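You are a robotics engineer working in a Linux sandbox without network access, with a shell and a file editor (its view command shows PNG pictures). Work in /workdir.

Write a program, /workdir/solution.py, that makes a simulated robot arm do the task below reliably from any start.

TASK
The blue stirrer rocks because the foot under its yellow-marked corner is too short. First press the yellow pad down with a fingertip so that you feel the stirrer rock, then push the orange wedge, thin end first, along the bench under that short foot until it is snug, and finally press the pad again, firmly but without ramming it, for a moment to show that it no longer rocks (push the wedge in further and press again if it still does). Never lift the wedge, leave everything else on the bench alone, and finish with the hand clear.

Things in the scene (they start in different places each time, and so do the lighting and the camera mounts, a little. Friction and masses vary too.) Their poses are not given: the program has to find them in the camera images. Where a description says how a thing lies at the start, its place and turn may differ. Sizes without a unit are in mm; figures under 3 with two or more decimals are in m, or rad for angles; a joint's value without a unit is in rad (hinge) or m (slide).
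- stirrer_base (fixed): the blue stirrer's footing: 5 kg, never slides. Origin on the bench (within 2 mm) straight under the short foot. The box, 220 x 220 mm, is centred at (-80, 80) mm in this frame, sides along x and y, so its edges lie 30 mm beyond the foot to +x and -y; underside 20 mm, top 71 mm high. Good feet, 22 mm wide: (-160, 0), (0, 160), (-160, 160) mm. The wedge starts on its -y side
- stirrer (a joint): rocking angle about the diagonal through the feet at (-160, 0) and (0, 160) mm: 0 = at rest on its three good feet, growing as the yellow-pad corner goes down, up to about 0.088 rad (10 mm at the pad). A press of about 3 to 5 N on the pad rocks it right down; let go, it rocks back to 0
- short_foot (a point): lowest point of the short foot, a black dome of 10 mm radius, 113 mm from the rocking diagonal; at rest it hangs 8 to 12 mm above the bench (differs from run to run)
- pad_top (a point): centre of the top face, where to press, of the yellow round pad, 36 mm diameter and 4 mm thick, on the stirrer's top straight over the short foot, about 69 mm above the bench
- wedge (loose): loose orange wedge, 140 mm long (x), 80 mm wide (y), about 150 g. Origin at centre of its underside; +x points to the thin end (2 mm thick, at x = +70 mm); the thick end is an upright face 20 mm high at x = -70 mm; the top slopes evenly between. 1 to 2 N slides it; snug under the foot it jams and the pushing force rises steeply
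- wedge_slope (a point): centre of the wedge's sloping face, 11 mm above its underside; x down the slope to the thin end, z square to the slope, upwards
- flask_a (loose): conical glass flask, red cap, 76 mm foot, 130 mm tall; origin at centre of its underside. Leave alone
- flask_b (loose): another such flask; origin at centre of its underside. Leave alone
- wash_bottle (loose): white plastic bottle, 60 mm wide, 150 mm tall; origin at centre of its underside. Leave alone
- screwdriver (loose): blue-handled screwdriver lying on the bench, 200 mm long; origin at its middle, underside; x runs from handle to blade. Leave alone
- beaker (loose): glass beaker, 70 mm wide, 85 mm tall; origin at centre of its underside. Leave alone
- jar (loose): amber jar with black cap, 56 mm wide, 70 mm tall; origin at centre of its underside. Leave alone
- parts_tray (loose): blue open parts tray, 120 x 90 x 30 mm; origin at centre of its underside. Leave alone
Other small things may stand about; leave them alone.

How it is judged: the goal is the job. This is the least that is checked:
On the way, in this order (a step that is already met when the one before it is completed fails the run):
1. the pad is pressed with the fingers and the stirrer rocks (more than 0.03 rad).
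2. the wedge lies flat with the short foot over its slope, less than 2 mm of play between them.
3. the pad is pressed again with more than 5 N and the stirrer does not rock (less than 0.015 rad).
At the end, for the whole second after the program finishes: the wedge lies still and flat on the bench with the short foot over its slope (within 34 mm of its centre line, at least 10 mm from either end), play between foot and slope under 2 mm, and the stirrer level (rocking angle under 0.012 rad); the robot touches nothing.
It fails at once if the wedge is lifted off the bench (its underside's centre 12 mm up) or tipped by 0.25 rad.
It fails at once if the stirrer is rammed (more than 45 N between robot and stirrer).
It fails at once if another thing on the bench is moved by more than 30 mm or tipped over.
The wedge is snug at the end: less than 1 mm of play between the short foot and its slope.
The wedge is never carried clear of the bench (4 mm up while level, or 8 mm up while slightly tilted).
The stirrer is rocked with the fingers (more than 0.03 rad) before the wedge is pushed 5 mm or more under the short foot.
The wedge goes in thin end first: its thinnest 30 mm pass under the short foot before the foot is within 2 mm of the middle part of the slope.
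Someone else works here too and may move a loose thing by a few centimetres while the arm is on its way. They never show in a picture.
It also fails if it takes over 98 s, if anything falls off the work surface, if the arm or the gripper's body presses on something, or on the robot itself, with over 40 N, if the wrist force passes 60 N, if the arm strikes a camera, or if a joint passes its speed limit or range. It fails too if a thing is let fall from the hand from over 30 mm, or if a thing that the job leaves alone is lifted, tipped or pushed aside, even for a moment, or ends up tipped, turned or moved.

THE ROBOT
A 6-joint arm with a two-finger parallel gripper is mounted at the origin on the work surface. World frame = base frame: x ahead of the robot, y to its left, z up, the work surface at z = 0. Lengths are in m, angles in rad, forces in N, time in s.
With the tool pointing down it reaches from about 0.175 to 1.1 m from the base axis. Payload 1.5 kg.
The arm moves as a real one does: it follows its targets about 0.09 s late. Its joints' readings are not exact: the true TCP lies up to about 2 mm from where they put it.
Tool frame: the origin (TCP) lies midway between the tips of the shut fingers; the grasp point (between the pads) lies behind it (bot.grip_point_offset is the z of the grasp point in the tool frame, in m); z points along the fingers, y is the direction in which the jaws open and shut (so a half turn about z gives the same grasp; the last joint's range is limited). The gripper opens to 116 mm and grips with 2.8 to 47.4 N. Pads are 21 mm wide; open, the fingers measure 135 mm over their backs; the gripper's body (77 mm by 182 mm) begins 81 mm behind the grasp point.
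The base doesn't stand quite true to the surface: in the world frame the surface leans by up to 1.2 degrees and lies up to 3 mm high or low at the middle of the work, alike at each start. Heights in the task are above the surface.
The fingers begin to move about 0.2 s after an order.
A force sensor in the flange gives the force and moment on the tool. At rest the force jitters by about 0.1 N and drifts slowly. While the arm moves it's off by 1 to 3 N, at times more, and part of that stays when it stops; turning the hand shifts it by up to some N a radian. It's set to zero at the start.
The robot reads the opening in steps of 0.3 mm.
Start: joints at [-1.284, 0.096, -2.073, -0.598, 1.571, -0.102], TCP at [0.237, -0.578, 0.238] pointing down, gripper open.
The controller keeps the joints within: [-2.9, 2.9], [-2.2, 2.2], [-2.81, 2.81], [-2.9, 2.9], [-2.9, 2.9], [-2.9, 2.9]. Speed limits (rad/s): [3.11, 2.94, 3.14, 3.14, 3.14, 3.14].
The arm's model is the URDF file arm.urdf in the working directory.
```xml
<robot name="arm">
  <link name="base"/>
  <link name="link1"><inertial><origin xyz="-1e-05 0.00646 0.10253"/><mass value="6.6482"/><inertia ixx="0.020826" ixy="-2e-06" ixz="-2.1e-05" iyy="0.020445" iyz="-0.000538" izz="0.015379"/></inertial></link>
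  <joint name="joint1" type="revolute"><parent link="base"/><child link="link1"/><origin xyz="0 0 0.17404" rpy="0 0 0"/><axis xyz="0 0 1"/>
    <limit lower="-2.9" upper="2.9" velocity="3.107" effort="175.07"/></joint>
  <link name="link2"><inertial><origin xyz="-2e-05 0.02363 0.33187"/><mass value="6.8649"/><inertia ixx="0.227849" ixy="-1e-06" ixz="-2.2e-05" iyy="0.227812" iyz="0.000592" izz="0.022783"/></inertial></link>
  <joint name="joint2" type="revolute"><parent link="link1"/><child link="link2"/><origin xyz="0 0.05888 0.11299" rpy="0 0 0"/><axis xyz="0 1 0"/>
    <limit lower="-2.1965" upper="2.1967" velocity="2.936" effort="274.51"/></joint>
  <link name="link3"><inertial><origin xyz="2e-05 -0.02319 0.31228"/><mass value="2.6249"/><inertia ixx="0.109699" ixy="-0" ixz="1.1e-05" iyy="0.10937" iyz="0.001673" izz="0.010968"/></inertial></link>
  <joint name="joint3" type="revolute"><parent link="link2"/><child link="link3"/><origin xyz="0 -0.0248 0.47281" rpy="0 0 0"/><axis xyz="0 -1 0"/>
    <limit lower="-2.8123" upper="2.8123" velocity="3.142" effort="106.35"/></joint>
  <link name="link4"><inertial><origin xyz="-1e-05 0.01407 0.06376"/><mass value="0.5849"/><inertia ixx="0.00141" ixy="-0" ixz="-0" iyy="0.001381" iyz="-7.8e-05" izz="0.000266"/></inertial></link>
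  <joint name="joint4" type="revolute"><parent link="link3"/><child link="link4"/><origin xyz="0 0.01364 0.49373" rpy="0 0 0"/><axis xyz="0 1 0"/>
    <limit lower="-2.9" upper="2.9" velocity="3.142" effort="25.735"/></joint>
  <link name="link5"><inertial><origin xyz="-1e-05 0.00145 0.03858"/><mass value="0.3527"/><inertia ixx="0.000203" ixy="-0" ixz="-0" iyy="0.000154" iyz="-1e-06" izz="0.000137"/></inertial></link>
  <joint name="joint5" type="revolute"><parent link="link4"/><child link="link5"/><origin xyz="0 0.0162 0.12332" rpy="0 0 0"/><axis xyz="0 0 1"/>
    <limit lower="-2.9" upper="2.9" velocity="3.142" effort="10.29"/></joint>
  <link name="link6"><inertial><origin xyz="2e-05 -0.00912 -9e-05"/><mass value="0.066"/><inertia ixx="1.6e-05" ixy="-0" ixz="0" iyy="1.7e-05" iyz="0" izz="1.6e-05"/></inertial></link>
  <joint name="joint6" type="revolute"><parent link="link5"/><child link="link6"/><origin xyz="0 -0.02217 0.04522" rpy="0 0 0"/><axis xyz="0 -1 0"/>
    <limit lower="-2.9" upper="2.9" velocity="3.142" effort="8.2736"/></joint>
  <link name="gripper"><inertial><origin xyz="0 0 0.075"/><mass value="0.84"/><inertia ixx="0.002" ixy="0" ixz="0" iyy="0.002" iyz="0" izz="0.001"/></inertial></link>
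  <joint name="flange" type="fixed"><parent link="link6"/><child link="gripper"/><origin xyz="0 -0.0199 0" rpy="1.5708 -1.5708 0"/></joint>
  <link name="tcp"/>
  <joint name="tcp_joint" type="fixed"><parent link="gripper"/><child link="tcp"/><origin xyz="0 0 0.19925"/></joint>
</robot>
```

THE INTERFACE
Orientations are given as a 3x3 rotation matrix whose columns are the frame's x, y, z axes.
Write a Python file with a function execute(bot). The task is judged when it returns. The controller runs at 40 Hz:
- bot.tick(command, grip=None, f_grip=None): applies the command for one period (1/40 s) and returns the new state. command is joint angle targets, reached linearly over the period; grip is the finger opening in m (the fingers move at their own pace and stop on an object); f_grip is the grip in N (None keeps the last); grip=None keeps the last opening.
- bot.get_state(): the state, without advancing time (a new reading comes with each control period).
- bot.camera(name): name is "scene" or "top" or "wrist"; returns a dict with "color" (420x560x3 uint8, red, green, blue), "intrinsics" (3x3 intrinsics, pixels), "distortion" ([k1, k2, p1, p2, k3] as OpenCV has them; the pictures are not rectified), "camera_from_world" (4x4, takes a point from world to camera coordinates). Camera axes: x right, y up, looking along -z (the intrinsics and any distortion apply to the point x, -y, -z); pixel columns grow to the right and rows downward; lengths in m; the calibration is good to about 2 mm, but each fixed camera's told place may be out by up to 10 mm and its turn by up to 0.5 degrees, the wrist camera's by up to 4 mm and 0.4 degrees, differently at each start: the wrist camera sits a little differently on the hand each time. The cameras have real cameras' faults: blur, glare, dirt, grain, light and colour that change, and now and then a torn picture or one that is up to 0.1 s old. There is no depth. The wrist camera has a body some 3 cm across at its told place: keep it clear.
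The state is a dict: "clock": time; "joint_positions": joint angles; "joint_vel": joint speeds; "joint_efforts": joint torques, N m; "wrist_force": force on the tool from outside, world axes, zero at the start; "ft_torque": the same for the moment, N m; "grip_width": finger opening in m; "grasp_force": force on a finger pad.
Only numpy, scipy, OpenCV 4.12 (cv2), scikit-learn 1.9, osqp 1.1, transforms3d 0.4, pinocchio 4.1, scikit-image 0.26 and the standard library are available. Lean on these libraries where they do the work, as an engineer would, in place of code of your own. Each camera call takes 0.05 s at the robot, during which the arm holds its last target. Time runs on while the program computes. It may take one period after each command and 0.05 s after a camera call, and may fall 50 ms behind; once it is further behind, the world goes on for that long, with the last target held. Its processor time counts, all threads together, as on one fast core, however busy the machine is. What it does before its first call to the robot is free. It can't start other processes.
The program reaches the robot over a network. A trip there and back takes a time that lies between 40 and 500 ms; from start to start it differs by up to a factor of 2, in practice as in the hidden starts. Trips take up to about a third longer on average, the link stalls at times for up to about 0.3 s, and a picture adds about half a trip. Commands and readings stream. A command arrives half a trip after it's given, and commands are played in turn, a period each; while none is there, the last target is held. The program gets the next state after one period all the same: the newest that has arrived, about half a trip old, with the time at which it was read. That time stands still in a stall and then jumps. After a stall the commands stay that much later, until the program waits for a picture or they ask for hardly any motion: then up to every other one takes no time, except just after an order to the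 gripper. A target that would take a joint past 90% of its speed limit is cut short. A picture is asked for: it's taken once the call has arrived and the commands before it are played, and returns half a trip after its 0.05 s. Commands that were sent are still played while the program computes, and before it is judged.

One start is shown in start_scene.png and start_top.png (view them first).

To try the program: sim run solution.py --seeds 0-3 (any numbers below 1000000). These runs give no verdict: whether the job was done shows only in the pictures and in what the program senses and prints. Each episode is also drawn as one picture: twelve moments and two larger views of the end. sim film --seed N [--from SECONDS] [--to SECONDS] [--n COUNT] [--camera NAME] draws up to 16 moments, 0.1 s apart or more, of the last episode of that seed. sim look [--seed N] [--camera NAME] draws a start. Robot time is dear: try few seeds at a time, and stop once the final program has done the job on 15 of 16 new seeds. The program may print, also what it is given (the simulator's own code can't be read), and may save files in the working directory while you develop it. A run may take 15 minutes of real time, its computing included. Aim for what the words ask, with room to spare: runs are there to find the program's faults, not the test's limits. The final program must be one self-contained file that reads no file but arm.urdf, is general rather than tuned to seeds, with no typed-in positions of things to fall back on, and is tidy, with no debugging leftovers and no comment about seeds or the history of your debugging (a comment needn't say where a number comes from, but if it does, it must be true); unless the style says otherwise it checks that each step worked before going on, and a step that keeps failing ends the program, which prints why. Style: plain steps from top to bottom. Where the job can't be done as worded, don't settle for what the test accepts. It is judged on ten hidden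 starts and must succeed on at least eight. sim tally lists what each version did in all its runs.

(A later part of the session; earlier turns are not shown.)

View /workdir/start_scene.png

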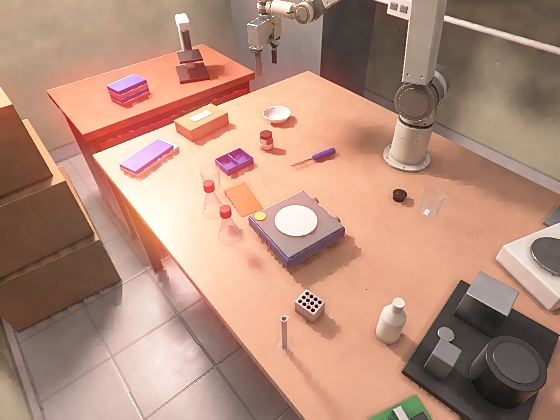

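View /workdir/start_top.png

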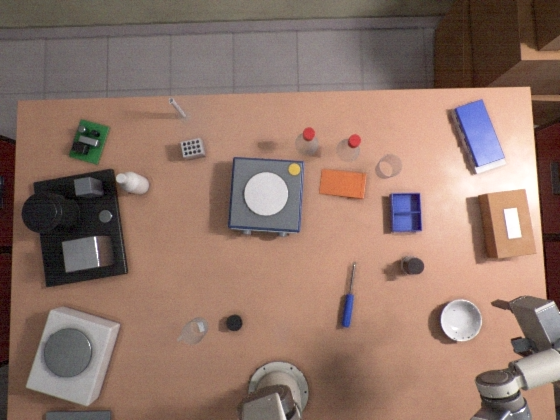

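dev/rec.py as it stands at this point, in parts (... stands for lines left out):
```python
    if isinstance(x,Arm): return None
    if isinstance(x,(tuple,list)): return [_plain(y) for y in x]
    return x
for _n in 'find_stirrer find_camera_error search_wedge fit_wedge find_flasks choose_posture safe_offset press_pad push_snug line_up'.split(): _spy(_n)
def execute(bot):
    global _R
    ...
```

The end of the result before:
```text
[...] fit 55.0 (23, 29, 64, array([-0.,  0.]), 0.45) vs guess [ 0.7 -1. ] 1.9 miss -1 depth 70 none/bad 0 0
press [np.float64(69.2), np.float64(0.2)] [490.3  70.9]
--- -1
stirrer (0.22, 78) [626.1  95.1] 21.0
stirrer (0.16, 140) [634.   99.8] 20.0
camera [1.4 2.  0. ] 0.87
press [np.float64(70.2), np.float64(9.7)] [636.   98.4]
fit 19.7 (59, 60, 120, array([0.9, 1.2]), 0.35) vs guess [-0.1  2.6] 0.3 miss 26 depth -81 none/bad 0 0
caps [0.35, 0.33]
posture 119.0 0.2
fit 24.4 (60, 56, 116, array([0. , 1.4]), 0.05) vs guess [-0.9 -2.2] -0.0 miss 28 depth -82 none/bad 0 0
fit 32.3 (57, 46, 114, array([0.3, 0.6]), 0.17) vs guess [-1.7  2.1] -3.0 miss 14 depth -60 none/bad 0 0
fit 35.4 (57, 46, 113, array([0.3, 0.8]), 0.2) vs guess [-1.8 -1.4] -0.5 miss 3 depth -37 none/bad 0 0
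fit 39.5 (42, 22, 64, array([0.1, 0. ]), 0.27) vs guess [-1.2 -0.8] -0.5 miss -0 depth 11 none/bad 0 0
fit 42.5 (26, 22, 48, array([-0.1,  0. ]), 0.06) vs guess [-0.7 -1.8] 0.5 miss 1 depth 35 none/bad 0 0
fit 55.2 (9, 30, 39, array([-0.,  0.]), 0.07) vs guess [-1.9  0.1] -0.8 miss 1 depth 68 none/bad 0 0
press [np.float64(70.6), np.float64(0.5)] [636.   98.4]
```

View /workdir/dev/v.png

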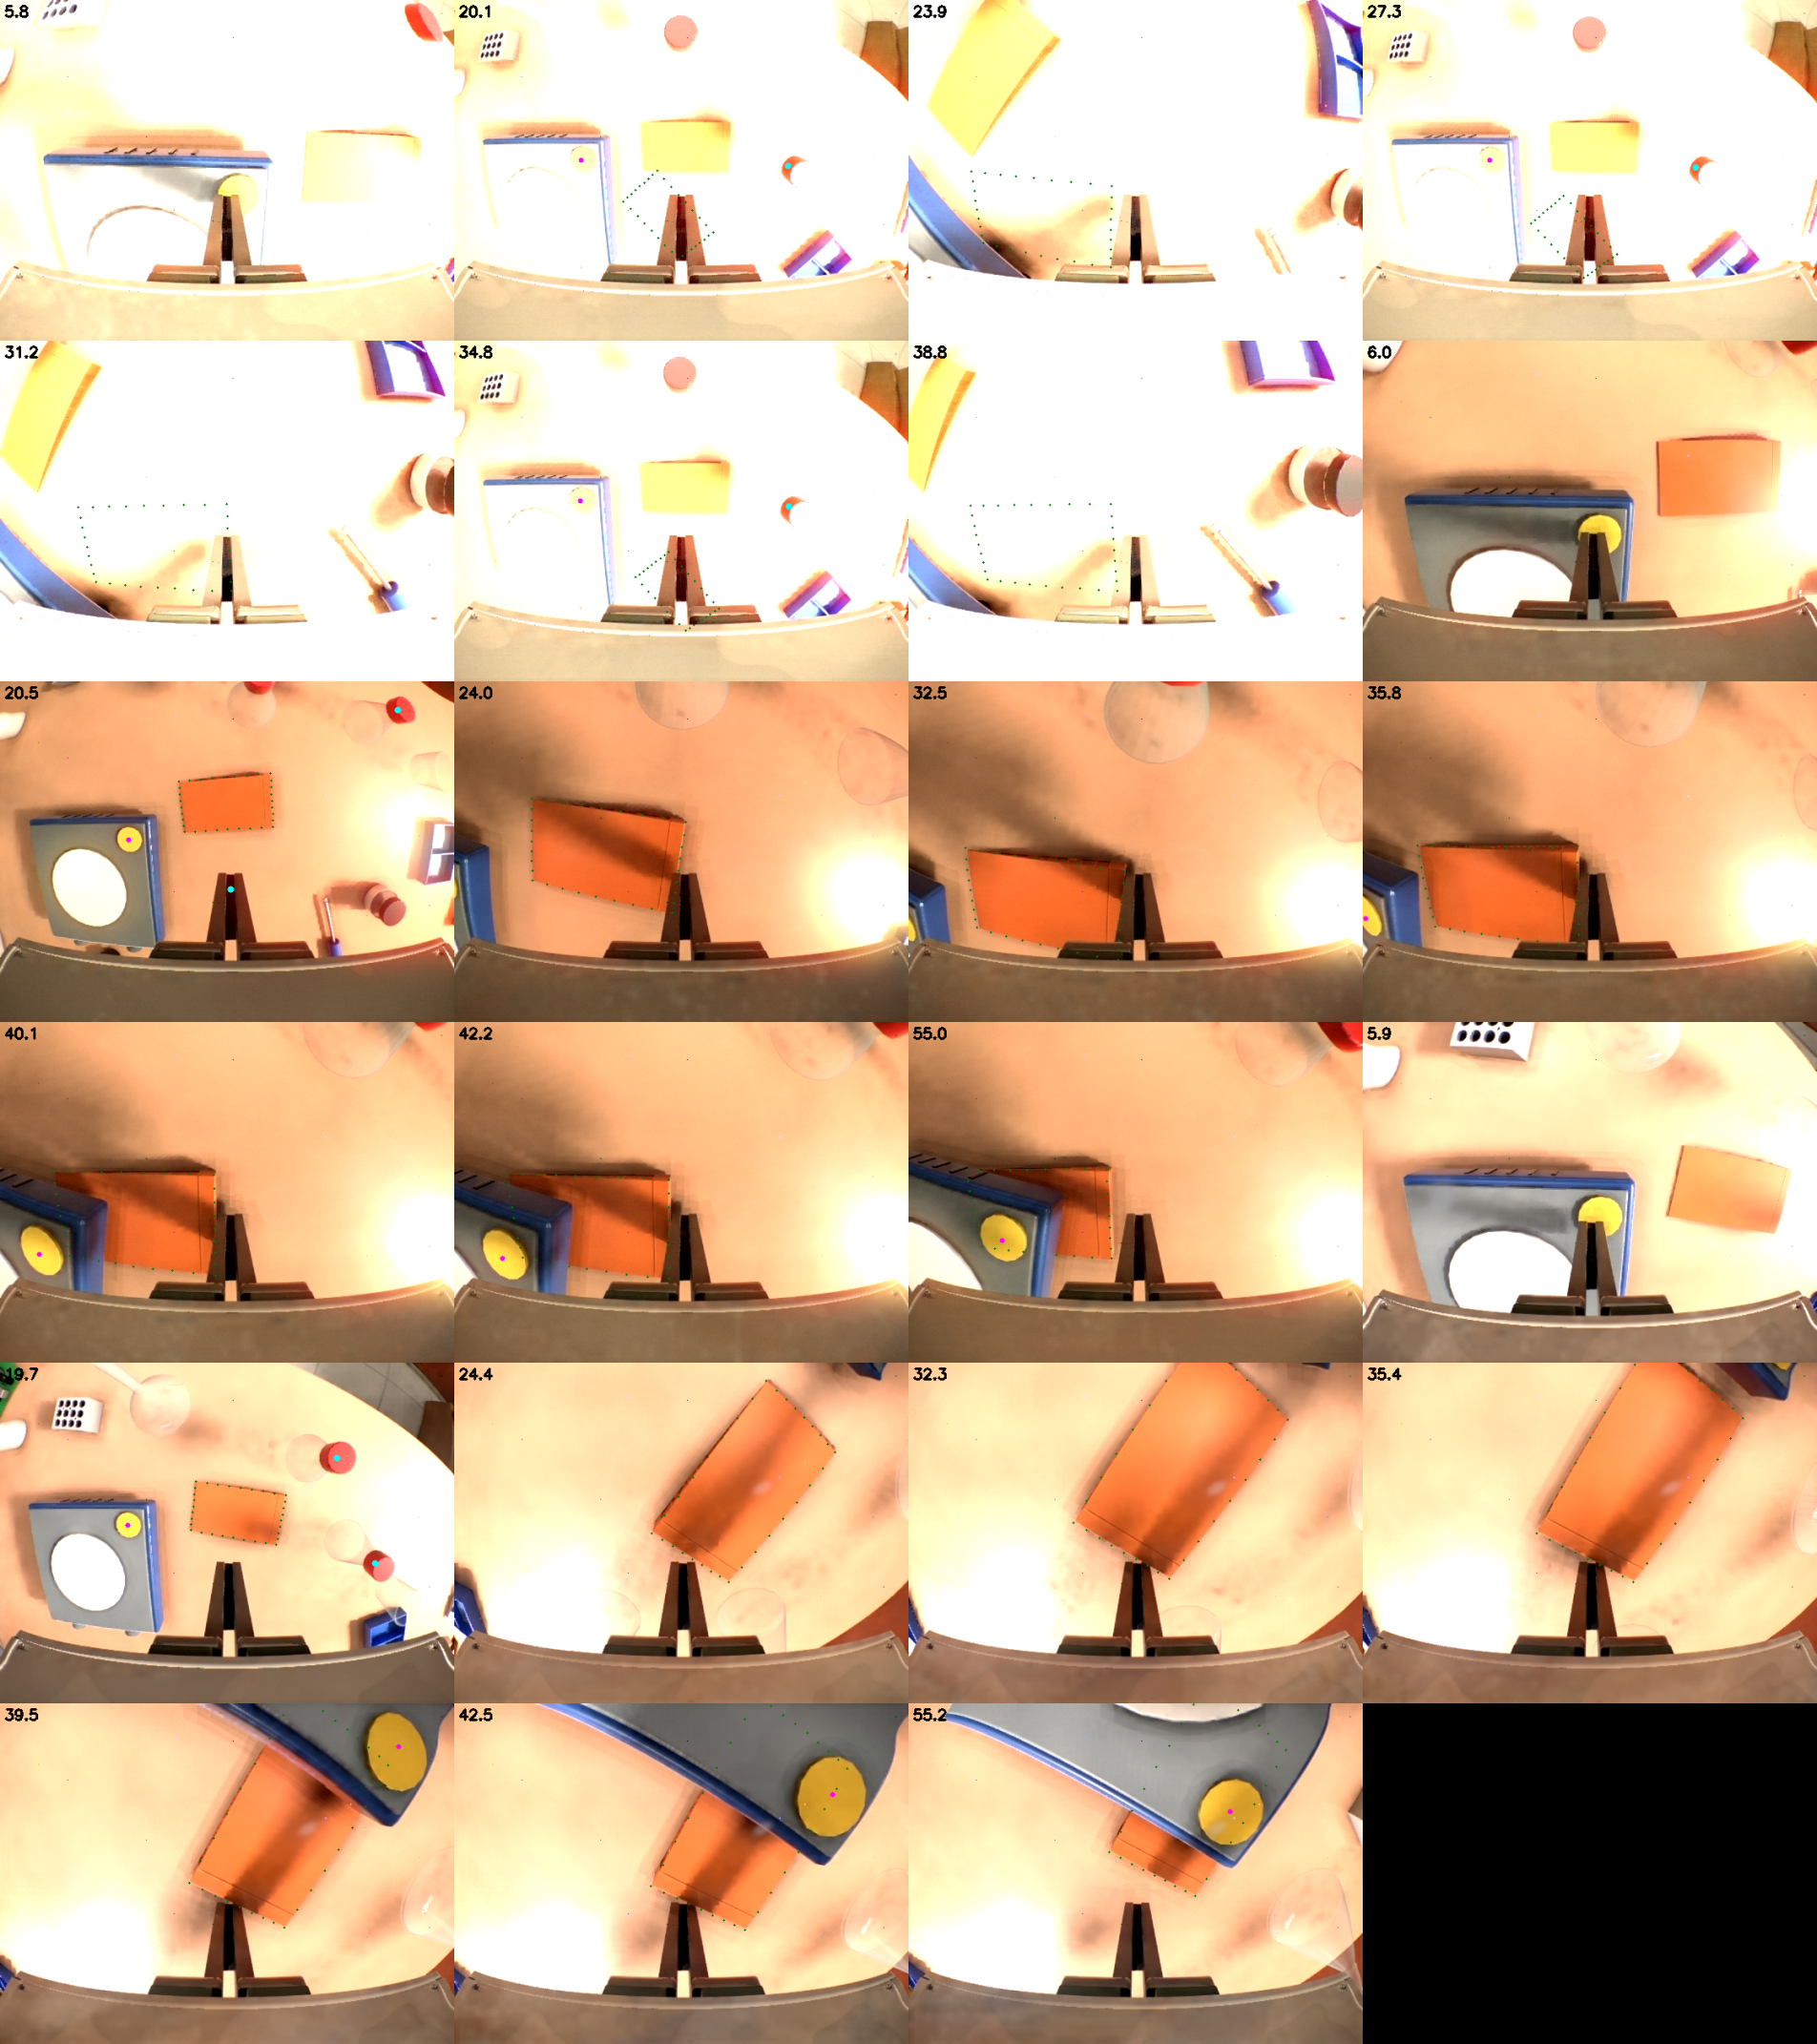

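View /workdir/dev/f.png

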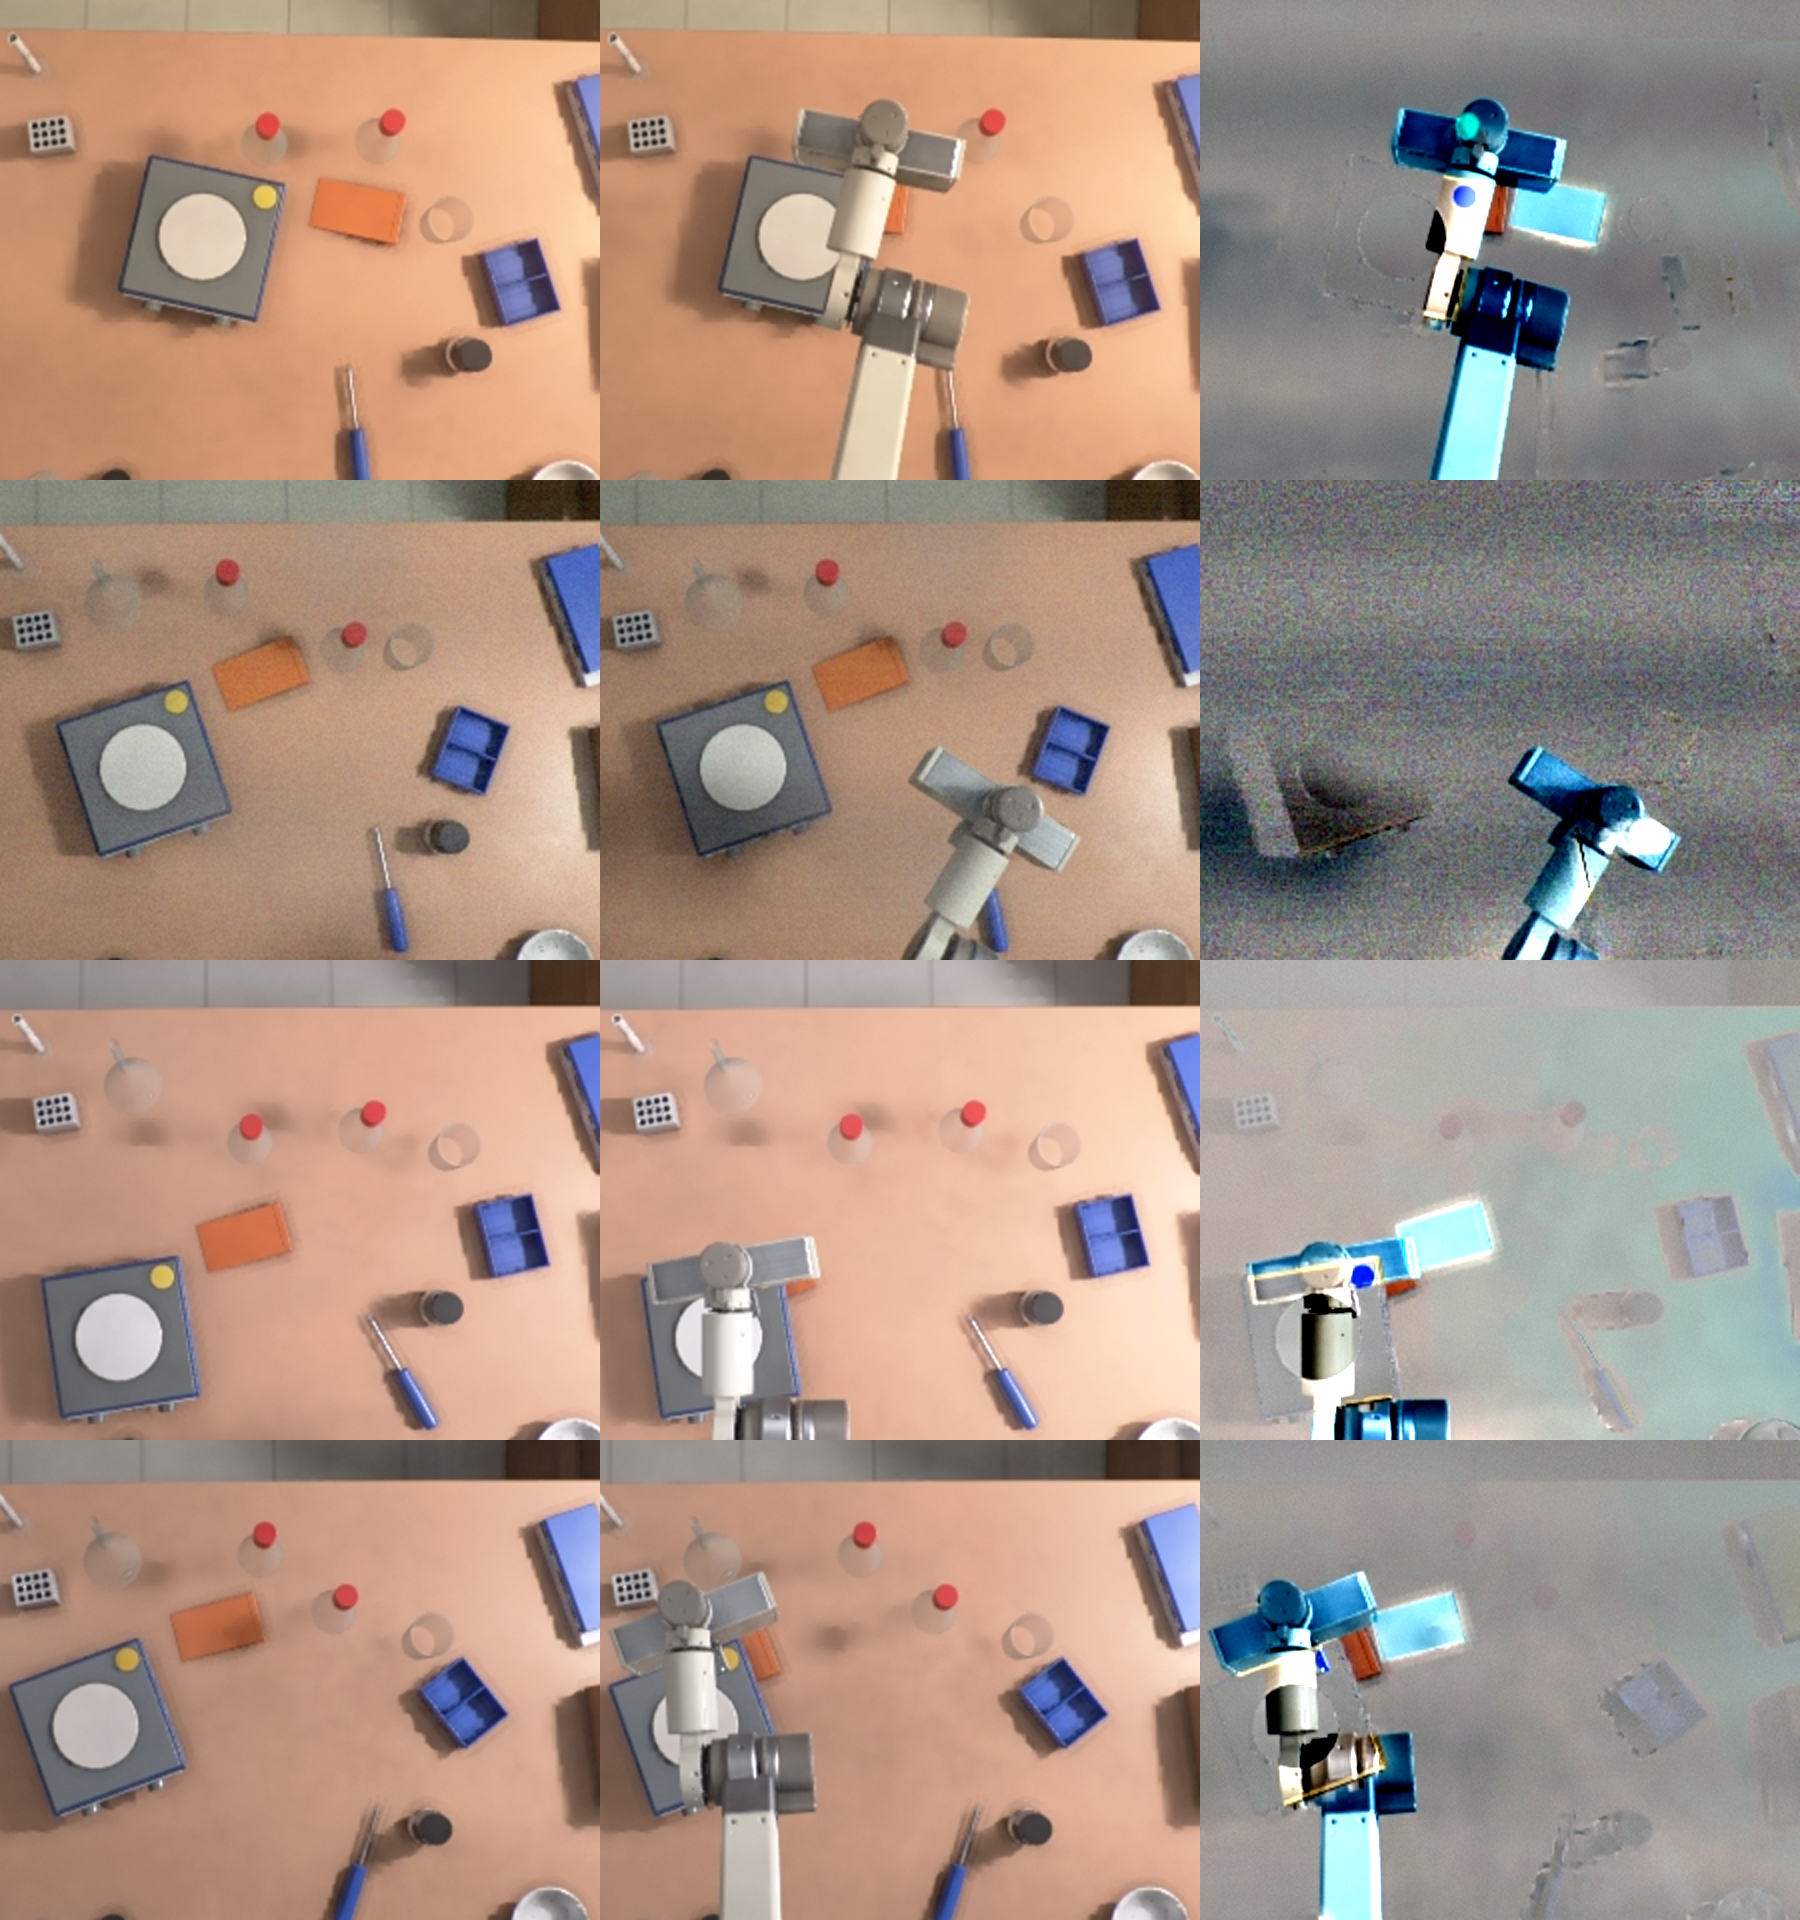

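```bash
cd /workdir; python3 - <<'E'
s=open('solution.py').read()
def rep(a,b):
    global s
    assert s.count(a)==1,a
    s=s.replace(a,b)
rep('''STRIP_END =''','''IN_VIEW = (FINGERS, np.array([[-0.012, -0.034, -0.110], [0.012, 0.034, -0.088]]),
           np.array([[-0.100, -0.200, -0.114], [0.023, 0.200, -0.110]]))   # what blocks the wrist camera
STRIP_END =''')
a=s.index('# ---------------------------------------------------------------- seeing'); b=s.index('def keep_trying')
s=s[:a]+'''# ---------------------------------------------------------------- seeing

class View:
    """A picture with its calibration; `tool` is the hand's pose when it is a wrist picture."""

    def __init__(self, shot, camera_error=(0.0, 0.0, 0.0), tool=None):
        self.rgb = shot["color"].astype(np.float32)
        self.intrinsics = np.array(shot["intrinsics"], float)
        self.distortion = np.array(shot["distortion"], float)
        told = np.diag([1.0, -1.0, -1.0]) @ np.array(shot["camera_from_world"])[:3]
        self.eye = -told[:, :3].T @ told[:, 3] + camera_error
        self.camera_from_world = np.c_[told[:, :3], -told[:, :3] @ self.eye]
        self.tool = tool


class Plan:
    """A square part of a view, redrawn to scale (`step` per pixel) on the level plane `z`."""

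    def __init__(self, view, centre, z, half, step, yaw=0.0):
        n = round(half / step)
        self.view, self.z, self.step = view, z, step
        self.axes = rot(yaw) * step
        self.origin = centre - self.axes @ [n, n]
        homography = view.camera_from_world @ np.vstack([np.c_[self.axes, self.origin], [0, 0, z], [0, 0, 1]])
        maps = cv2.initUndistortRectifyMap(view.intrinsics, view.distortion, np.linalg.inv(homography),
                                           np.eye(3), (2 * n + 1, 2 * n + 1), cv2.CV_32FC1)
        outside = np.median(view.rgb[::8, ::8], axis=(0, 1)).tolist()
        image = cv2.remap(view.rgb, *maps, cv2.INTER_LINEAR, borderValue=outside)
        self.red, self.green, self.blue = cv2.split(image)

    def world(self, col, row):
        return self.origin + self.axes @ [col, row]

    def pixels(self, points):
        """The (column, row) at which points in space show."""
        eye = self.view.eye
        rays = points - eye
        on_plane = eye[:2] + rays[..., :2] * (self.z - eye[2]) / rays[..., 2:]
        return (on_plane - self.origin) @ np.linalg.inv(self.axes).T

    def covered(self, *solids):
        """Marks what shows the hand or one of the convex `solids`, with a margin."""
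        tool = self.view.tool
        hand = [] if tool is None else [box_corners(b) @ tool.rotation.T + tool.translation for b in IN_VIEW]
        mask = np.zeros(self.red.shape, np.uint8)
        for corners in [*hand, *solids]:
            cv2.fillConvexPoly(mask, cv2.convexHull(self.pixels(corners).astype(np.int32)), 1)
        return cv2.dilate(mask, np.ones((7, 7), np.uint8)) > 0

    def warmth(self):
        """High on the wedge, middling on the bench, low on the stirrer's rim, at any exposure."""
        return (self.red - self.blue) / (self.red + self.blue + 30)


def blur(image, sigma):
    return cv2.GaussianBlur(image, (0, 0), sigma)


def sample(image, pixels):
    return map_coordinates(image, [pixels[..., 1], pixels[..., 0]], order=1, mode="nearest")


def square_outline(count):
    """Points on the left, right, near and far side of the square that spans -1 to 1."""
    along, one = np.linspace(-0.92, 0.92, count), np.ones(count)
    return np.vstack([np.c_[along, one], np.c_[along, -one], np.c_[-one, along], np.c_[one, along]])


def yellow_discs(plan):
    """Yields the pixel and the contrast of each pad-sized yellow spot, the clearest first."""
    yellow = np.minimum(plan.red, plan.green) - plan.blue
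    radius = PAD_RADIUS / plan.step
    n = round(1.45 * radius)
    ring = cv2.circle(np.zeros((2 * n + 1, 2 * n + 1), np.uint8), (n, n), n, 1)
    inner = blur(yellow, 0.4 * radius)
    spot = inner - cv2.dilate(blur(yellow, 0.15 * radius), ring)
    for row, col in peak_local_max(spot, min_distance=n, threshold_abs=10, num_peaks=5):
        disc = yellow[row - n:row + n + 1, col - n:col + n + 1] > inner[row, col] - spot[row, col] / 2
        yield np.argwhere(disc).mean(axis=0)[::-1] + [col - n, row - n], spot[row, col]


def find_stirrer(view):
    """Searches the arm's reach for a yellow disc in the corner of a blue-rimmed square."""
    plan = Plan(view, np.array([0.55, 0.0]), PAD_HEIGHT, 0.6, 0.003)
    warm = plan.warmth()
    yaws = np.radians(np.arange(-180.0, 180.0))
    on_rim, around = (np.einsum("ijy,nj->yni", rot(yaws), BOX_CENTRE + half * square_outline(15)) / plan.step
                      for half in (BOX_HALF - 0.003, BOX_HALF + 0.015))
    best, stirrer = 0.0, None
    for pixel, contrast in yellow_discs(plan):
        rim = (sample(warm, pixel + around) - sample(warm, pixel + on_rim)).mean(axis=1)
        if rim.max() > 0.04 and rim.max() * contrast > best:
            best, stirrer = rim.max() * contrast, Stirrer(plan.world(*pixel), yaws[rim.argmax()])
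    return stirrer


def find_pad(view, near):
    plan = Plan(view, near, PAD_HEIGHT, 0.065, 0.001)
    return next((plan.world(*pixel) for pixel, _ in yellow_discs(plan)), None)


def find_camera_error(view):
    """Compares where the shut fingers' black pads end in the picture with where they should."""
    tool = view.tool
    end = tool.act(STRIP_END)
    plan = Plan(view, end[:2], end[2], 0.018, 0.00025, np.arctan2(tool.rotation[1, 0], tool.rotation[0, 0]))
    template = np.ones((49, 61), np.float32)
    template[12:37, :41] = 0
    brightness = np.log(np.max([plan.red, plan.green, plan.blue], axis=0) + 40)
    _, match, _, (col, row) = cv2.minMaxLoc(cv2.matchTemplate(brightness, template, cv2.TM_CCOEFF_NORMED))
    if match < 0.6:
        return None
    return tool.rotation.T @ np.r_[end[:2] - plan.world(col + 40.5, row + 24), 0.0]


def search_wedge(view, stirrer):
    """The best-fitting orange rectangle on the stirrer's -y side, to within a few mm."""
    size, border = np.array([55, 31]), 32
    best, wedge = -np.inf, None
    for yaw in stirrer.yaw + np.pi / 2 + np.radians(np.arange(-48, 49, 4)):
        plan = Plan(view, stirrer.place(0, -0.14), stirrer.bench + WEDGE_THICK / 2, 0.2, 0.0025, yaw)
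        warm, covered = plan.warmth(), plan.covered(stirrer.corners())
        warm = np.maximum(warm - np.median(warm[~covered]), 0) * ~covered
        score = (cv2.blur(warm, size) - cv2.blur(warm, size + 10))[border:-border, border:-border]
        _, value, _, (col, row) = cv2.minMaxLoc(score)
        if value > best:
            best, wedge = value, Wedge(plan.world(col + border, row + border), yaw)
    return wedge


def fit_wedge(view, stirrer, wedge):
    """Refines a wedge pose on the edges of its outline. Returns None if the outline isn't there."""
    plan = Plan(view, wedge.centre, stirrer.bench, 0.14, 0.0007)
    warm = blur(plan.warmth(), 1.0)
    covered = plan.covered(stirrer.corners()).astype(np.float32)

    count = 30
    outline = square_outline(count) * [WEDGE_LENGTH / 2, WEDGE_WIDTH / 2]
    outline[:, 0] = np.maximum(outline[:, 0], WEDGE_BEVEL - WEDGE_LENGTH / 2)
    outward = np.repeat([[0, 1], [0, -1], [-1, 0], [1, 0]], count, axis=0)
    top = np.interp(outline[:, 0], [-WEDGE_LENGTH / 2, WEDGE_LENGTH / 2], [WEDGE_THICK, WEDGE_THIN])

    for reach in (0.016, 0.012, 0.008, 0.008):
        # Across the outline, look for the place where the orange falls off most steeply.
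        arms, normals = outline @ rot(wedge.yaw).T, outward @ rot(wedge.yaw).T
        faces_camera = np.sum((view.eye[:2] - wedge.centre - arms) * normals, axis=1) > 0
        points = np.c_[wedge.centre + arms, stirrer.bench + np.where(faces_camera, 0.0, top)]
        offsets = np.arange(-reach, reach + 1e-6, 0.0004)
        across = np.c_[normals, np.zeros(len(normals))][:, None] * offsets[:, None]
        lines = plan.pixels(points[:, None] + across)
        seen = sample(covered, lines) == 0
        drop = -gaussian_filter1d(sample(warm, lines), 2, axis=1, order=1) * seen
        edge = offsets[drop.argmax(axis=1)]
        visible = seen[:, len(offsets) // 2]
        sharp = visible & (drop.max(axis=1) > 0.003)
        if sharp.sum() < 20:
            return None

        # Unknowns: shift in x and y, turn, and small errors in the apparent width and length.
        # The length's error is put on the thin end, since it is the thick end that gets touched.
        model = np.c_[normals, arms[:, 0] * normals[:, 1] - arms[:, 1] * normals[:, 0],
                      outward[:, 1] != 0, outward[:, 0] > 0]
        limits = np.array([np.inf, np.inf, np.inf, 0.002, 0.004])
        change = least_squares(lambda p: np.r_[(model @ p - edge)[sharp], 2 * p[3:]], np.zeros(5),
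                               bounds=(-limits, limits), loss="cauchy", f_scale=reach / 8,
                               x_scale=[0.001, 0.001, 0.02, 0.001, 0.001]).x
        wedge = Wedge(wedge.centre + change[:2], wedge.yaw + change[2])

    sides, ends = (sharp & (np.abs(model @ change - edge) < 0.0015)).reshape(2, -1).sum(axis=1)
    return wedge if sides + ends >= 0.5 * visible.sum() and min(sides, ends) >= 6 else None


def find_flasks(view, stirrer, wedge):
    """The places of the two clearest red caps near the wedge."""
    plan = Plan(view, wedge.heel, stirrer.bench + CAP_HEIGHT, 0.3, 0.003)
    red, green, blue = plan.red, plan.green, plan.blue
    redness = (red - np.maximum(green, blue) - 1.5 * np.abs(green - blue)) / (red + 30)
    redness = np.maximum(redness - max(np.median(redness), 0.03), 0)
    redness *= ~plan.covered(stirrer.corners(), wedge.corners(stirrer.bench))
    spot = blur(redness, 0.008 / plan.step) - blur(redness, 0.03 / plan.step)
    peaks = peak_local_max(spot, min_distance=13, threshold_abs=max(0.07, 0.4 * spot.max()), num_peaks=2)
    return [plan.world(col, row) for row, col in peaks]


'''+s[b:]
rep('''    def depth(self, foot):''','''    def corners(self, bench):
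        local = product((-WEDGE_LENGTH / 2, WEDGE_LENGTH / 2), (-WEDGE_WIDTH / 2, WEDGE_WIDTH / 2))
        return np.array([[*(self.centre + rot(self.yaw) @ xy), bench + z]
                         for xy, z in product(local, (0.0, WEDGE_THICK))])

    def depth(self, foot):''')
a=s.index('def locate_stirrer'); b=s.index('def press_pad')
s=s[:a]+'''def look_from_top(arm):
    """Finds the stirrer, and the flasks relative to its foot, while the arm is out of the way."""
    def attempt():
        view = View(arm.bot.camera("top"))
        stirrer = find_stirrer(view)
        return stirrer and (stirrer, view)

    stirrer, view = keep_trying(attempt, "the stirrer cannot be made out in the top camera")
    return stirrer, [flask - stirrer.foot for flask in find_flasks(view, stirrer, search_wedge(view, stirrer))]


def pin_down_pad(arm, stirrer):
    """Finds the pad with the wrist camera and checks that camera against the fingertips."""
    arm.move(np.r_[stirrer.place(-0.06, -0.01), TRAVEL_HEIGHT + 0.02], (stirrer.yaw, 0.0))
    stirrer.foot = keep_trying(lambda: find_pad(arm.look(), stirrer.foot),
                               "the pad cannot be made out in the wrist camera")
    go_over_pad(arm, stirrer, 0.013)
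    arm.camera_error = keep_trying(lambda: find_camera_error(arm.look()),
                                   "the fingertips cannot be made out in the wrist camera")
    stirrer.foot = stirrer.foot + (arm.tool().rotation @ arm.camera_error)[:2]


'''+s[b:]
rep('''    stirrer = locate_stirrer(arm)
''','''    stirrer, flask_offsets = look_from_top(arm)
    pin_down_pad(arm, stirrer)
    flasks = [stirrer.foot + offset for offset in flask_offsets]
''')
rep('get_behind_wedge(arm, stirrer, wedge)','get_behind_wedge(arm, stirrer, wedge, flasks)')
rep('def get_behind_wedge(arm, stirrer, expected):','def get_behind_wedge(arm, stirrer, expected, flasks):')
rep('        flasks = find_flasks(view, stirrer, planned)','        flasks = flasks + find_flasks(view, stirrer, planned)')
rep('''    arm.rise(stirrer.bench + PEEK_HEIGHT)
    wedge, _ = see_wedge(arm, stirrer, wedge.moved(ahead''','''    arm.rise(stirrer.bench + 0.10)
    arm.move(arm.pos, (stirrer.yaw, 0.0))
    wedge, _ = see_wedge(arm, stirrer, wedge.moved(ahead''')
rep('''        arm.rise(stirrer.bench + 0.10)
        arm.move(np.r_[stirrer.foot, arm.pos[2]], (stirrer.yaw, 0.0))
''','''        arm.move(np.r_[stirrer.foot, arm.pos[2]])
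''')
open('solution.py','w').write(s)
E
sed -i "s/'find_stirrer find_camera_error/'find_stirrer find_pad find_camera_error/" dev/rec.py
cat > dev/marg.py <<'E'
import sys; sys.path.insert(0,'dev')
from show import *
src=open('solution.py').read()
src=src.replace("    return wedge if sides","    DBG['fit']=(int(sides),int(ends),int(visible.sum()),change[3:]*1e3,np.percentile(drop.max(axis=1)[visible],[10,50])*1e3)\n    return wedge if sides")
src=src.replace("    if match < 0.6","    DBG['match']=match\n    if match < 0.6").replace("    return [plan.world(col, row) for","    DBG['caps']=[round(float(spot[r,c]),2) for r,c in peak_local_max(spot,min_distance=13,num_peaks=4)]\n    return [plan.world(col, row) for")
src=src.replace("        yield np.argwhere","        DBG.setdefault('spot',[]).append(int(spot[row,col]))\n        yield np.argwhere")
import types; G=types.ModuleType('g'); sys.modules['g']=G; G.DBG={}; exec(src,G.__dict__)
rng=np.random.default_rng(0)
for i in map(int,[a for a in sys.argv[1:] if a!='v']):
    d=load(i); print('---',i); last=None; rough=None; fits=[]
    for c in d['calls']:
        if c[0]=='press_pad': print('press',[round(float(x)*1e3,1) for x in c[4][:2]],c[3][1][1]*1e3)
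        if c[0]=='choose_posture': print('posture',np.degrees(c[4][0]-c[3][1][2]).round(),c[4][1],'gap',round(clearance(Wedge(*c[3][0][1:]),Stirrer(*c[3][1][1:]),c[3][2],c[4],0,.1)*1e3,1))
        if c[0] not in('fit_wedge','find_flasks','find_camera_error','find_stirrer','find_pad'): continue
        v=mkview(d,c); G.DBG['spot']=[]
        if c[0]=='find_stirrer' and v.tool is None: rough=G.find_stirrer(v); tf=G.find_flasks(v,rough,G.search_wedge(v,rough)); tw=G.search_wedge(v,rough); print('top',G.DBG['spot'],G.DBG['caps'],[(f-rough.foot)*1e3 for f in tf],'wedge',(tw.centre-rough.foot)*1e3); continue
        if c[0] in('find_stirrer','find_pad'): r=G.find_pad(v,rough.foot); print('pad',G.DBG['spot'],r*1e3); continue
        if c[0]=='find_camera_error': print('camera',G.find_camera_error(v)*1e3,round(G.DBG['match'],2)); continue
        st=Stirrer(*c[3][1][1:]); w=Wedge(*c[3][2][1:])
        if c[0]=='find_flasks':
            if v.tool is not None: fl=G.find_flasks(v,st,r); print('caps',G.DBG['caps'],[(f-st.foot)*1e3 for f in fl],'wedge',(r.centre-st.foot)*1e3)
            continue
        if c[2]==last: continue
        if v.eye[2]>.35 : w=G.search_wedge(v,st)
        last=c[2]; G.DBG['fit']=None
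        r=G.fit_wedge(v,st,w); q=G.DBG['fit']
        if r is None: print('NONE',q); continue
        bad=0;none=0;false=0
        for k in range(8):
            x=G.fit_wedge(v,st,r.moved(rng.uniform(-.006,.006,2),rng.uniform(-.06,.06)))
            if x is None: none+=1
            elif np.linalg.norm(x.centre-r.centre)>.003 or abs(x.yaw-r.yaw)>.04: bad+=1
            x=G.fit_wedge(v,st,r.moved(unit(rng.uniform(0,7))*rng.uniform(.02,.05),rng.uniform(-.2,.2)))
            if x is not None and (np.linalg.norm(x.centre-r.centre)>.005 or abs(x.yaw-r.yaw)>.06): false+=1
        fits.append((q[0]+q[1])/q[2])
        if 'v' in sys.argv or none or bad or false or fits[-1]<.7: print('fit %.1f'%d['t'][c[1]-1],*q,'vs guess',rot(-r.yaw)@(r.heel-w.heel)*1e3,np.degrees(r.yaw-w.yaw).round(1),'miss %.0f depth %.0f'%(r.miss(st.foot)*1e3,r.depth(st.foot)*1e3),'none/bad/false',none,bad,false)
    print('agreement',np.array(fits)*100)
E
python3 dev/marg.py v 0 1 2 3 4 5 6 7
python3 - <<'E'
import sys; sys.path.insert(0,'dev')
from show import *
np.set_printoptions(precision=2)
d=load(-1); i=np.argmax((d['f'][:,2]>8)&(d['t']>55)); trace(d,d['t'][i]-1.5,d['t'][i]+.3,3)
E
```

```text
--- 0
top [60] [0.37, 0.36, 0.05, 0.04] [array([156.7, -67.8]), array([ 153.7, -172.8])] wedge [ -40.9 -153.4]
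pad [42] [633.9 -20.5]
camera [1.1 0.  0. ] 0.94
press [70.3, 9.5] [635.  -20.8]
fit 16.1 45 60 120 [1.9 0.7] [11.4 15.9] vs guess [ 0.9 -9.3] 4.3 miss 24 depth -89 none/bad/false 0 0 1
caps [0.2, 0.1, 0.03, 0.02] [array([158.6, -68. ]), array([ 137.6, -170. ])] wedge [ -39.3 -156.4]
posture 3.0 0.0 gap 119.5
fit 19.6 56 58 118 [0.2 0.2] [12.2 22.4] vs guess [-2.3  0.4] -0.3 miss 26 depth -91 none/bad/false 0 0 2
fit 24.8 45 33 81 [-0.2 -0.2] [13.6 22.8] vs guess [-2.5  0.4] -0.7 miss 2 depth -69 none/bad/false 0 0 1
fit 28.9 52 18 77 [-0.  -0.1] [11.5 23.5] vs guess [ 1. -0.] -0.1 miss -1 depth -18 none/bad/false 0 0 3
fit 32.8 43 15 61 [-0.1 -0.2] [14.5 28.2] vs guess [ 0.9 -0.1] 1.0 miss -1 depth 34 none/bad/false 0 0 1
fit 46.1 38 32 70 [-0.3 -0.3] [14.5 28. ] vs guess [1.2 0.3] -0.1 miss -1 depth 71 none/bad/false 0 0 0
press [70.5, 0.2] [635.  -20.8]
pad [40] [638.1 -21.2]
pad [48] [633.7 -25.3]
agreement [ 87.5  96.6  96.3  90.9  95.1 100. ]
--- 1
top [87] [0.31, 0.29, 0.04, 0.03] [array([116.8, -98.7]), array([  65.8, -242.7])] wedge [  -4.8 -153. ]
pad [122] [644.1 -36.6]
camera [-1.4 -0.7 -0. ] 0.86
press [71.3, 9.5] [642.8 -35.9]
fit 18.5 58 60 120 [ 1.2 -0.6] [13.1 17.6] vs guess [2.3 2.2] 0.7 miss 27 depth -82 none/bad/false 0 0 1
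caps [0.41, 0.39, 0.12, 0.08] [array([116., -97.]), array([  71., -241.])] wedge [  -0.6 -154.1]
posture -0.0 0.0 gap 28.8
fit 22.0 57 59 120 [-0.6 -1.5] [11.  21.2] vs guess [-1.   0.6] -0.5 miss 27 depth -82 none/bad/false 0 0 1
fit 27.6 48 56 110 [-1.  -2.1] [17.3 22.6] vs guess [-1.1  0.8] -0.8 miss 8 depth -60 none/bad/false 0 0 0
fit 30.7 60 52 118 [-0.9 -2.6] [16.1 23.5] vs guess [ 0.6 -0.5] 0.8 miss -2 depth -35 none/bad/false 0 0 0
fit 34.9 50 34 86 [-0.7 -2. ] [19.  24.3] vs guess [ 1.3 -0.4] 0.8 miss -0 depth 15 none/bad/false 0 0 1
fit 37.9 45 31 79 [-0.7 -2.4] [18.4 24.2] vs guess [1.5 0.8] 0.5 miss -2 depth 38 none/bad/false 0 0 0
fit 53.5 33 33 69 [-0.5 -2.7] [21.1 25. ] vs guess [1.3 0.3] -0.4 miss -1 depth 81 none/bad/false 0 0 0
press [71.5, 0.2] [642.8 -35.9]
agreement [98.3 96.7 94.5 94.9 97.7 96.2 95.7]
--- 2
top [84] [0.37, 0.36, 0.03, 0.02] [array([97.5, -0.7]), array([ 106.5, -183.7])] wedge [ -11.6 -148.8]
pad [149] [666.1 -86.5]
camera [-5.6  3.8 -0. ] 0.88
press [70.2, 9.6] [660.  -89.2]
fit 20.3 59 60 120 [ 0.8 -0.4] [15.3 18.5] vs guess [ 2.6 -2. ] 2.3 miss 23 depth -78 none/bad/false 0 0 0
caps [0.47, 0.44, 0.15, 0.09] [array([ 107.2, -182.2]), array([95.2, -5.2])] wedge [  -7.7 -149.6]
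posture 4.0 0.0 gap 53.4
fit 24.0 60 48 108 [-1.1 -2.5] [24.5 28.8] vs guess [-1.  -0.8] -0.3 miss 24 depth -79 none/bad/false 0 0 0
fit 30.2 44 42 88 [-1.3 -3.2] [24.3 31.4] vs guess [-2.1  1.3] -1.7 miss 4 depth -58 none/bad/false 0 0 0
fit 34.9 49 23 75 [-1.2 -3. ] [23.8 35.3] vs guess [0.6 0.5] -0.8 miss -2 depth -9 none/bad/false 0 0 0
fit 39.2 47 22 72 [-1.1 -0.3] [29.2 36.3] vs guess [ 0.7 -0.7] 0.8 miss 0 depth 37 none/bad/false 0 0 0
fit 53.6 38 30 70 [-0.9 -0.1] [25.8 34.3] vs guess [ 0.9 -0.2] 0.0 miss 0 depth 74 none/bad/false 0 0 0
press [70.5, 0.2] [660.  -89.2]
agreement [ 99.2 100.   97.7  96.   95.8  97.1]
--- 3
top [89] [0.36, 0.35, 0.06, 0.05] [array([136.1, -52.1]), array([160.1,  52.9])] wedge [ -31.3 -123.2]
pad [151] [ 595.9 -104.6]
camera [-3.1  2.  -0. ] 0.9
press [70.8, 9.5] [ 592.5 -106.2]
fit 19.0 53 59 120 [0.8 0.1] [16.5 20.7] vs guess [ 1.5 -2.2] 1.4 miss -27 depth -53 none/bad/false 0 0 0
caps [0.44, 0.37, 0.06, 0.04] [array([159.3,  51.3]), array([135.3, -53.7])] wedge [ -30.8 -121.7]
posture -3.0 0.0 gap 78.2
fit 22.4 59 58 118 [ 0.1 -2.7] [24.4 26.8] vs guess [-0.2 -0.2] 0.1 miss -27 depth -52 none/bad/false 0 0 0
fit 28.3 59 60 120 [-0. -2.] [25.8 29.6] vs guess [-2.6  1.3] 0.3 miss -4 depth -33 none/bad/false 0 0 1
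fit 32.6 51 27 78 [-0.4 -1.4] [26.2 32.3] vs guess [ 0.8 -0.8] 1.6 miss 0 depth 16 none/bad/false 0 0 2
fit 35.7 43 26 72 [-0.6 -1.5] [24.7 32.5] vs guess [1.2 1. ] 0.3 miss -2 depth 37 none/bad/false 0 0 0
fit 51.6 33 35 70 [-0.7 -2.1] [26.5 30.6] vs guess [1.5 0.1] -0.1 miss -1 depth 81 none/bad/false 0 0 1
fit 52.3 34 35 70 [-0.2 -1.9] [26.7 30.5] vs guess [1.5 0.5] -0.0 miss -1 depth 81 none/bad/false 0 0 0
fit 53.1 34 35 70 [-0.2 -1.7] [25.9 30.4] vs guess [1.5 0.5] -0.0 miss -1 depth 81 none/bad/false 0 0 0
agreement [ 93.3  99.2  99.2 100.   95.8  97.1  98.6  98.6]
--- 4
top [84] [0.37, 0.36, 0.03, 0.02] [array([97.5, -0.7]), array([ 106.5, -183.7])] wedge [ -11.6 -148.8]
pad [150] [666.1 -86.5]
camera [-5.6  3.7 -0. ] 0.88
press [70.2, 9.6] [660.  -89.3]
fit 20.4 59 60 120 [ 0.8 -0.5] [15.6 18.4] vs guess [ 2.7 -2. ] 2.4 miss 23 depth -78 none/bad/false 0 0 0
caps [0.47, 0.44, 0.15, 0.09] [array([ 107.2, -182.1]), array([95.2, -5.1])] wedge [  -7.7 -149.5]
posture 4.0 0.0 gap 57.2
fit 24.1 54 44 102 [-0.7 -1.7] [24.1 26.4] vs guess [-1.1 -0.9] 0.0 miss 23 depth -79 none/bad/false 0 0 0
fit 32.4 47 35 82 [-1.4 -3.3] [25.4 29.6] vs guess [-2.7 -0.6] -1.0 miss 4 depth -58 none/bad/false 0 0 0
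fit 37.0 50 17 71 [-1.2 -3.1] [24.7 35. ] vs guess [0.1 1.1] -1.2 miss -1 depth -8 none/bad/false 0 0 1
fit 41.2 46 20 66 [-1.3 -2.9] [28.4 35. ] vs guess [ 0.5 -0.3] -0.1 miss 1 depth 36 none/bad/false 0 0 0
fit 54.6 37 30 69 [-1.  -0.1] [25.9 32.6] vs guess [0.5 0.8] 0.1 miss -0 depth 74 none/bad/false 0 0 2
press [70.5, 0.2] [660.  -89.3]
agreement [ 99.2  96.1 100.   94.4 100.   97.1]
--- 5
top [77] [0.36, 0.31, 0.01, 0.01] [array([188.1, -80.8]), array([  89.1, -266.8])] wedge [  54.3 -134.7]
pad [57] [635.2  30.7]
camera [-2.9  3.5 -0. ] 0.89
press [70.1, 9.6] [633.6  26.6]
fit 20.1 52 60 120 [ 0.8 -0.5] [12.2 16.5] vs guess [2. 2.] 0.6 miss 6 depth -76 none/bad/false 0 0 0
caps [0.14, 0.1, 0.08, 0.07] [array([ 263.7, -387.1]), array([  92.7, -249.1])] wedge [  54.2 -135.2]
posture -45.0 0.0 gap 134.6
NONE None
fit 27.3 58 60 120 [ 0.6 -0.6] [12.3 16.3] vs guess [2.  2.5] 0.4 miss 6 depth -76 none/bad/false 0 0 1
caps [0.13, 0.11, 0.08, 0.07] [array([ 263.3, -384.3]), array([  92.3, -249.3])] wedge [  54.  -135.3]
posture -53.0 0.0 gap 150.0
NONE None
fit 34.8 58 60 120 [ 0.8 -0.5] [11.9 16. ] vs guess [1.9 2. ] 0.7 miss 5 depth -76 none/bad/false 0 0 0
caps [0.13, 0.1, 0.1, 0.08] [array([ 263.7, -387.2]), array([  92.7, -249.2])] wedge [  54.2 -135.3]
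posture -53.0 0.0 gap 154.6
NONE None
agreement [93.3 98.3 98.3]
--- 6
top [80] [0.36, 0.35, 0.02, 0.02] [array([ 237.9, -319.1]), array([ 219.9, -136.1])] wedge [  64.9 -125.2]
pad [135] [495.   72.5]
camera [-4.9  0.8  0. ] 0.84
press [69.0, 9.8] [490.3  70.9]
fit 20.5 55 60 120 [ 1.4 -0.1] [16.  20.7] vs guess [0.1 0.9] 0.9 miss 31 depth -68 none/bad/false 0 0 0
caps [0.42, 0.25, 0.23, 0.1] [array([ 233.4, -306.6]), array([ -18.6, -357.6])] wedge [  65.4 -124.9]
posture 13.0 0.0 gap 13.5
fit 24.0 57 44 103 [ 0.1 -1. ] [21.8 24.5] vs guess [ 0.6 -0.5] -0.0 miss 32 depth -67 none/bad/false 0 0 0
fit 32.5 42 56 103 [-0.7 -2.1] [20.1 25. ] vs guess [-3.   1.6] -2.9 miss 13 depth -47 none/bad/false 0 0 0
fit 35.8 47 40 90 [-0.2 -2.5] [22.2 27.4] vs guess [-1.3 -2.8] 1.2 miss -1 depth -23 none/bad/false 0 0 1
fit 40.1 48 21 71 [-0.7 -2.4] [21.5 27.4] vs guess [0.5 0.3] -0.2 miss 1 depth 28 none/bad/false 0 0 0
fit 42.2 42 12 62 [-0.6 -0.1] [15.8 27. ] vs guess [1.1 2. ] -0.8 miss -0 depth 37 none/bad/false 0 0 1
fit 55.0 23 29 64 [-0.  0.] [23.1 27.4] vs guess [ 0.7 -1. ] 2.0 miss -1 depth 70 none/bad/false 0 0 1
press [69.2, 0.2] [490.3  70.9]
agreement [95.8 98.1 95.1 96.7 97.2 87.1 81.2]
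--- 7
top [78] [0.37, 0.36, 0.01, 0.01] [array([ 178.6, -213. ]), array([  82.6, -330. ])] wedge [  57.9 -141.8]
pad [142] [634.   99.8]
camera [1.4 2.  0. ] 0.87
press [70.2, 9.7] [636.   98.4]
fit 19.7 59 60 120 [0.9 1.2] [14.6 19.6] vs guess [-0.1  2.6] 0.3 miss 26 depth -81 none/bad/false 0 0 1
caps [0.35, 0.33, 0.03, 0.02] [array([  85. , -317.6]), array([ 178. , -209.6])] wedge [  59.8 -141.5]
posture 119.0 0.2 gap 23.3
fit 24.4 60 57 117 [0.1 1.3] [21.2 26.2] vs guess [-0.9 -2.2] -0.1 miss 28 depth -82 none/bad/false 0 0 0
fit 32.3 57 47 115 [0.3 0.7] [18.7 26.4] vs guess [-1.8  2.1] -3.0 miss 14 depth -60 none/bad/false 0 0 1
fit 35.4 58 47 114 [0.3 0.9] [19.8 26. ] vs guess [-1.8 -1.4] -0.6 miss 3 depth -37 none/bad/false 0 0 3
fit 39.5 42 23 65 [0.1 0. ] [16.5 27.1] vs guess [-1.2 -0.8] -0.5 miss -0 depth 11 none/bad/false 0 0 2
fit 42.5 27 23 50 [-0.1  0. ] [17.9 27.3] vs guess [-0.8 -1.8] 0.5 miss 1 depth 35 none/bad/false 0 0 3
fit 55.2 9 30 39 [-0.  0.] [20.2 25.3] vs guess [-1.9  0.1] -0.8 miss 1 depth 68 none/bad/false 0 0 0
press [70.6, 0.5] [636.   98.4]
agreement [ 99.2 100.   90.4  92.1 100.  100.  100. ]
62.81 [635.46  98.66  71.21] [635.12  99.55  71.6 ] [ 3.17 -2.56  0.24]
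62.88 [635.53  98.63  71.09] [635.24  99.15  71.5 ] [ 2.86 -2.37  0.07]
62.96 [635.59  98.6   70.98] [635.37  98.88  71.39] [ 3.   -2.55  0.44]
63.03 [635.66  98.57  70.86] [635.43  98.75  71.26] [ 2.96 -2.47  0.27]
63.11 [635.72  98.55  70.75] [635.51  98.65  71.15] [ 3.04 -2.24  0.46]
63.18 [635.79  98.52  70.63] [635.57  98.62  71.04] [ 2.86 -2.4   0.22]
63.26 [635.85  98.49  70.52] [635.63  98.61  70.91] [ 2.81 -2.25  0.18]
63.27 [635.89  98.47  70.44] [635.64  98.58  70.9 ] [ 3.12 -2.42  0.22]
63.27 [635.89  98.47  70.44] [635.64  98.58  70.9 ] [ 3.12 -2.42  0.22]
63.48 [635.89  98.47  70.44] [635.82  98.48  70.61] [ 3.04 -2.41  0.12]
63.56 [635.96  98.44  70.32] [635.8   98.44  70.56] [ 3.16 -2.52  0.36]
63.63 [636.02  98.41  70.21] [635.84  98.48  70.58] [ 3.18 -2.37  0.35]
63.71 [636.09  98.38  70.09] [635.88  98.46  70.61] [ 3.18 -2.6   0.35]
63.77 [636.15  98.36  69.98] [635.86  98.48  70.59] [ 3.1  -2.51  0.14]
63.77 [636.17  98.35  69.94] [635.86  98.48  70.59] [ 3.1  -2.51  0.14]
63.93 [636.17  98.35  69.94] [635.97  98.43  70.19] [-1.97 -3.64  5.89]
64.01 [636.24  98.32  69.82] [636.    98.45  70.17] [-1.9  -3.56  6.3 ]
64.08 [636.3   98.29  69.71] [635.99  98.45  70.16] [-1.86 -3.57  6.38]
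64.16 [636.36  98.26  69.59] [636.01  98.43  70.18] [-2.15 -3.64  6.32]
64.23 [636.43  98.23  69.48] [635.98  98.46  70.17] [-1.75 -3.77  6.24]
64.31 [636.49  98.2   69.36] [636.04  98.41  70.1 ] [-4.37 -3.58 10.42]
64.38 [636.51  98.19  69.33] [636.07  98.42  69.99] [-7.36 -3.93 12.99]
64.46 [636.51  98.19  69.33] [636.11  98.42  69.96] [-8.43 -3.72 14.5 ]
64.53 [636.51  98.19  69.33] [636.13  98.39  69.93] [-9.66 -3.89 16.05]
```

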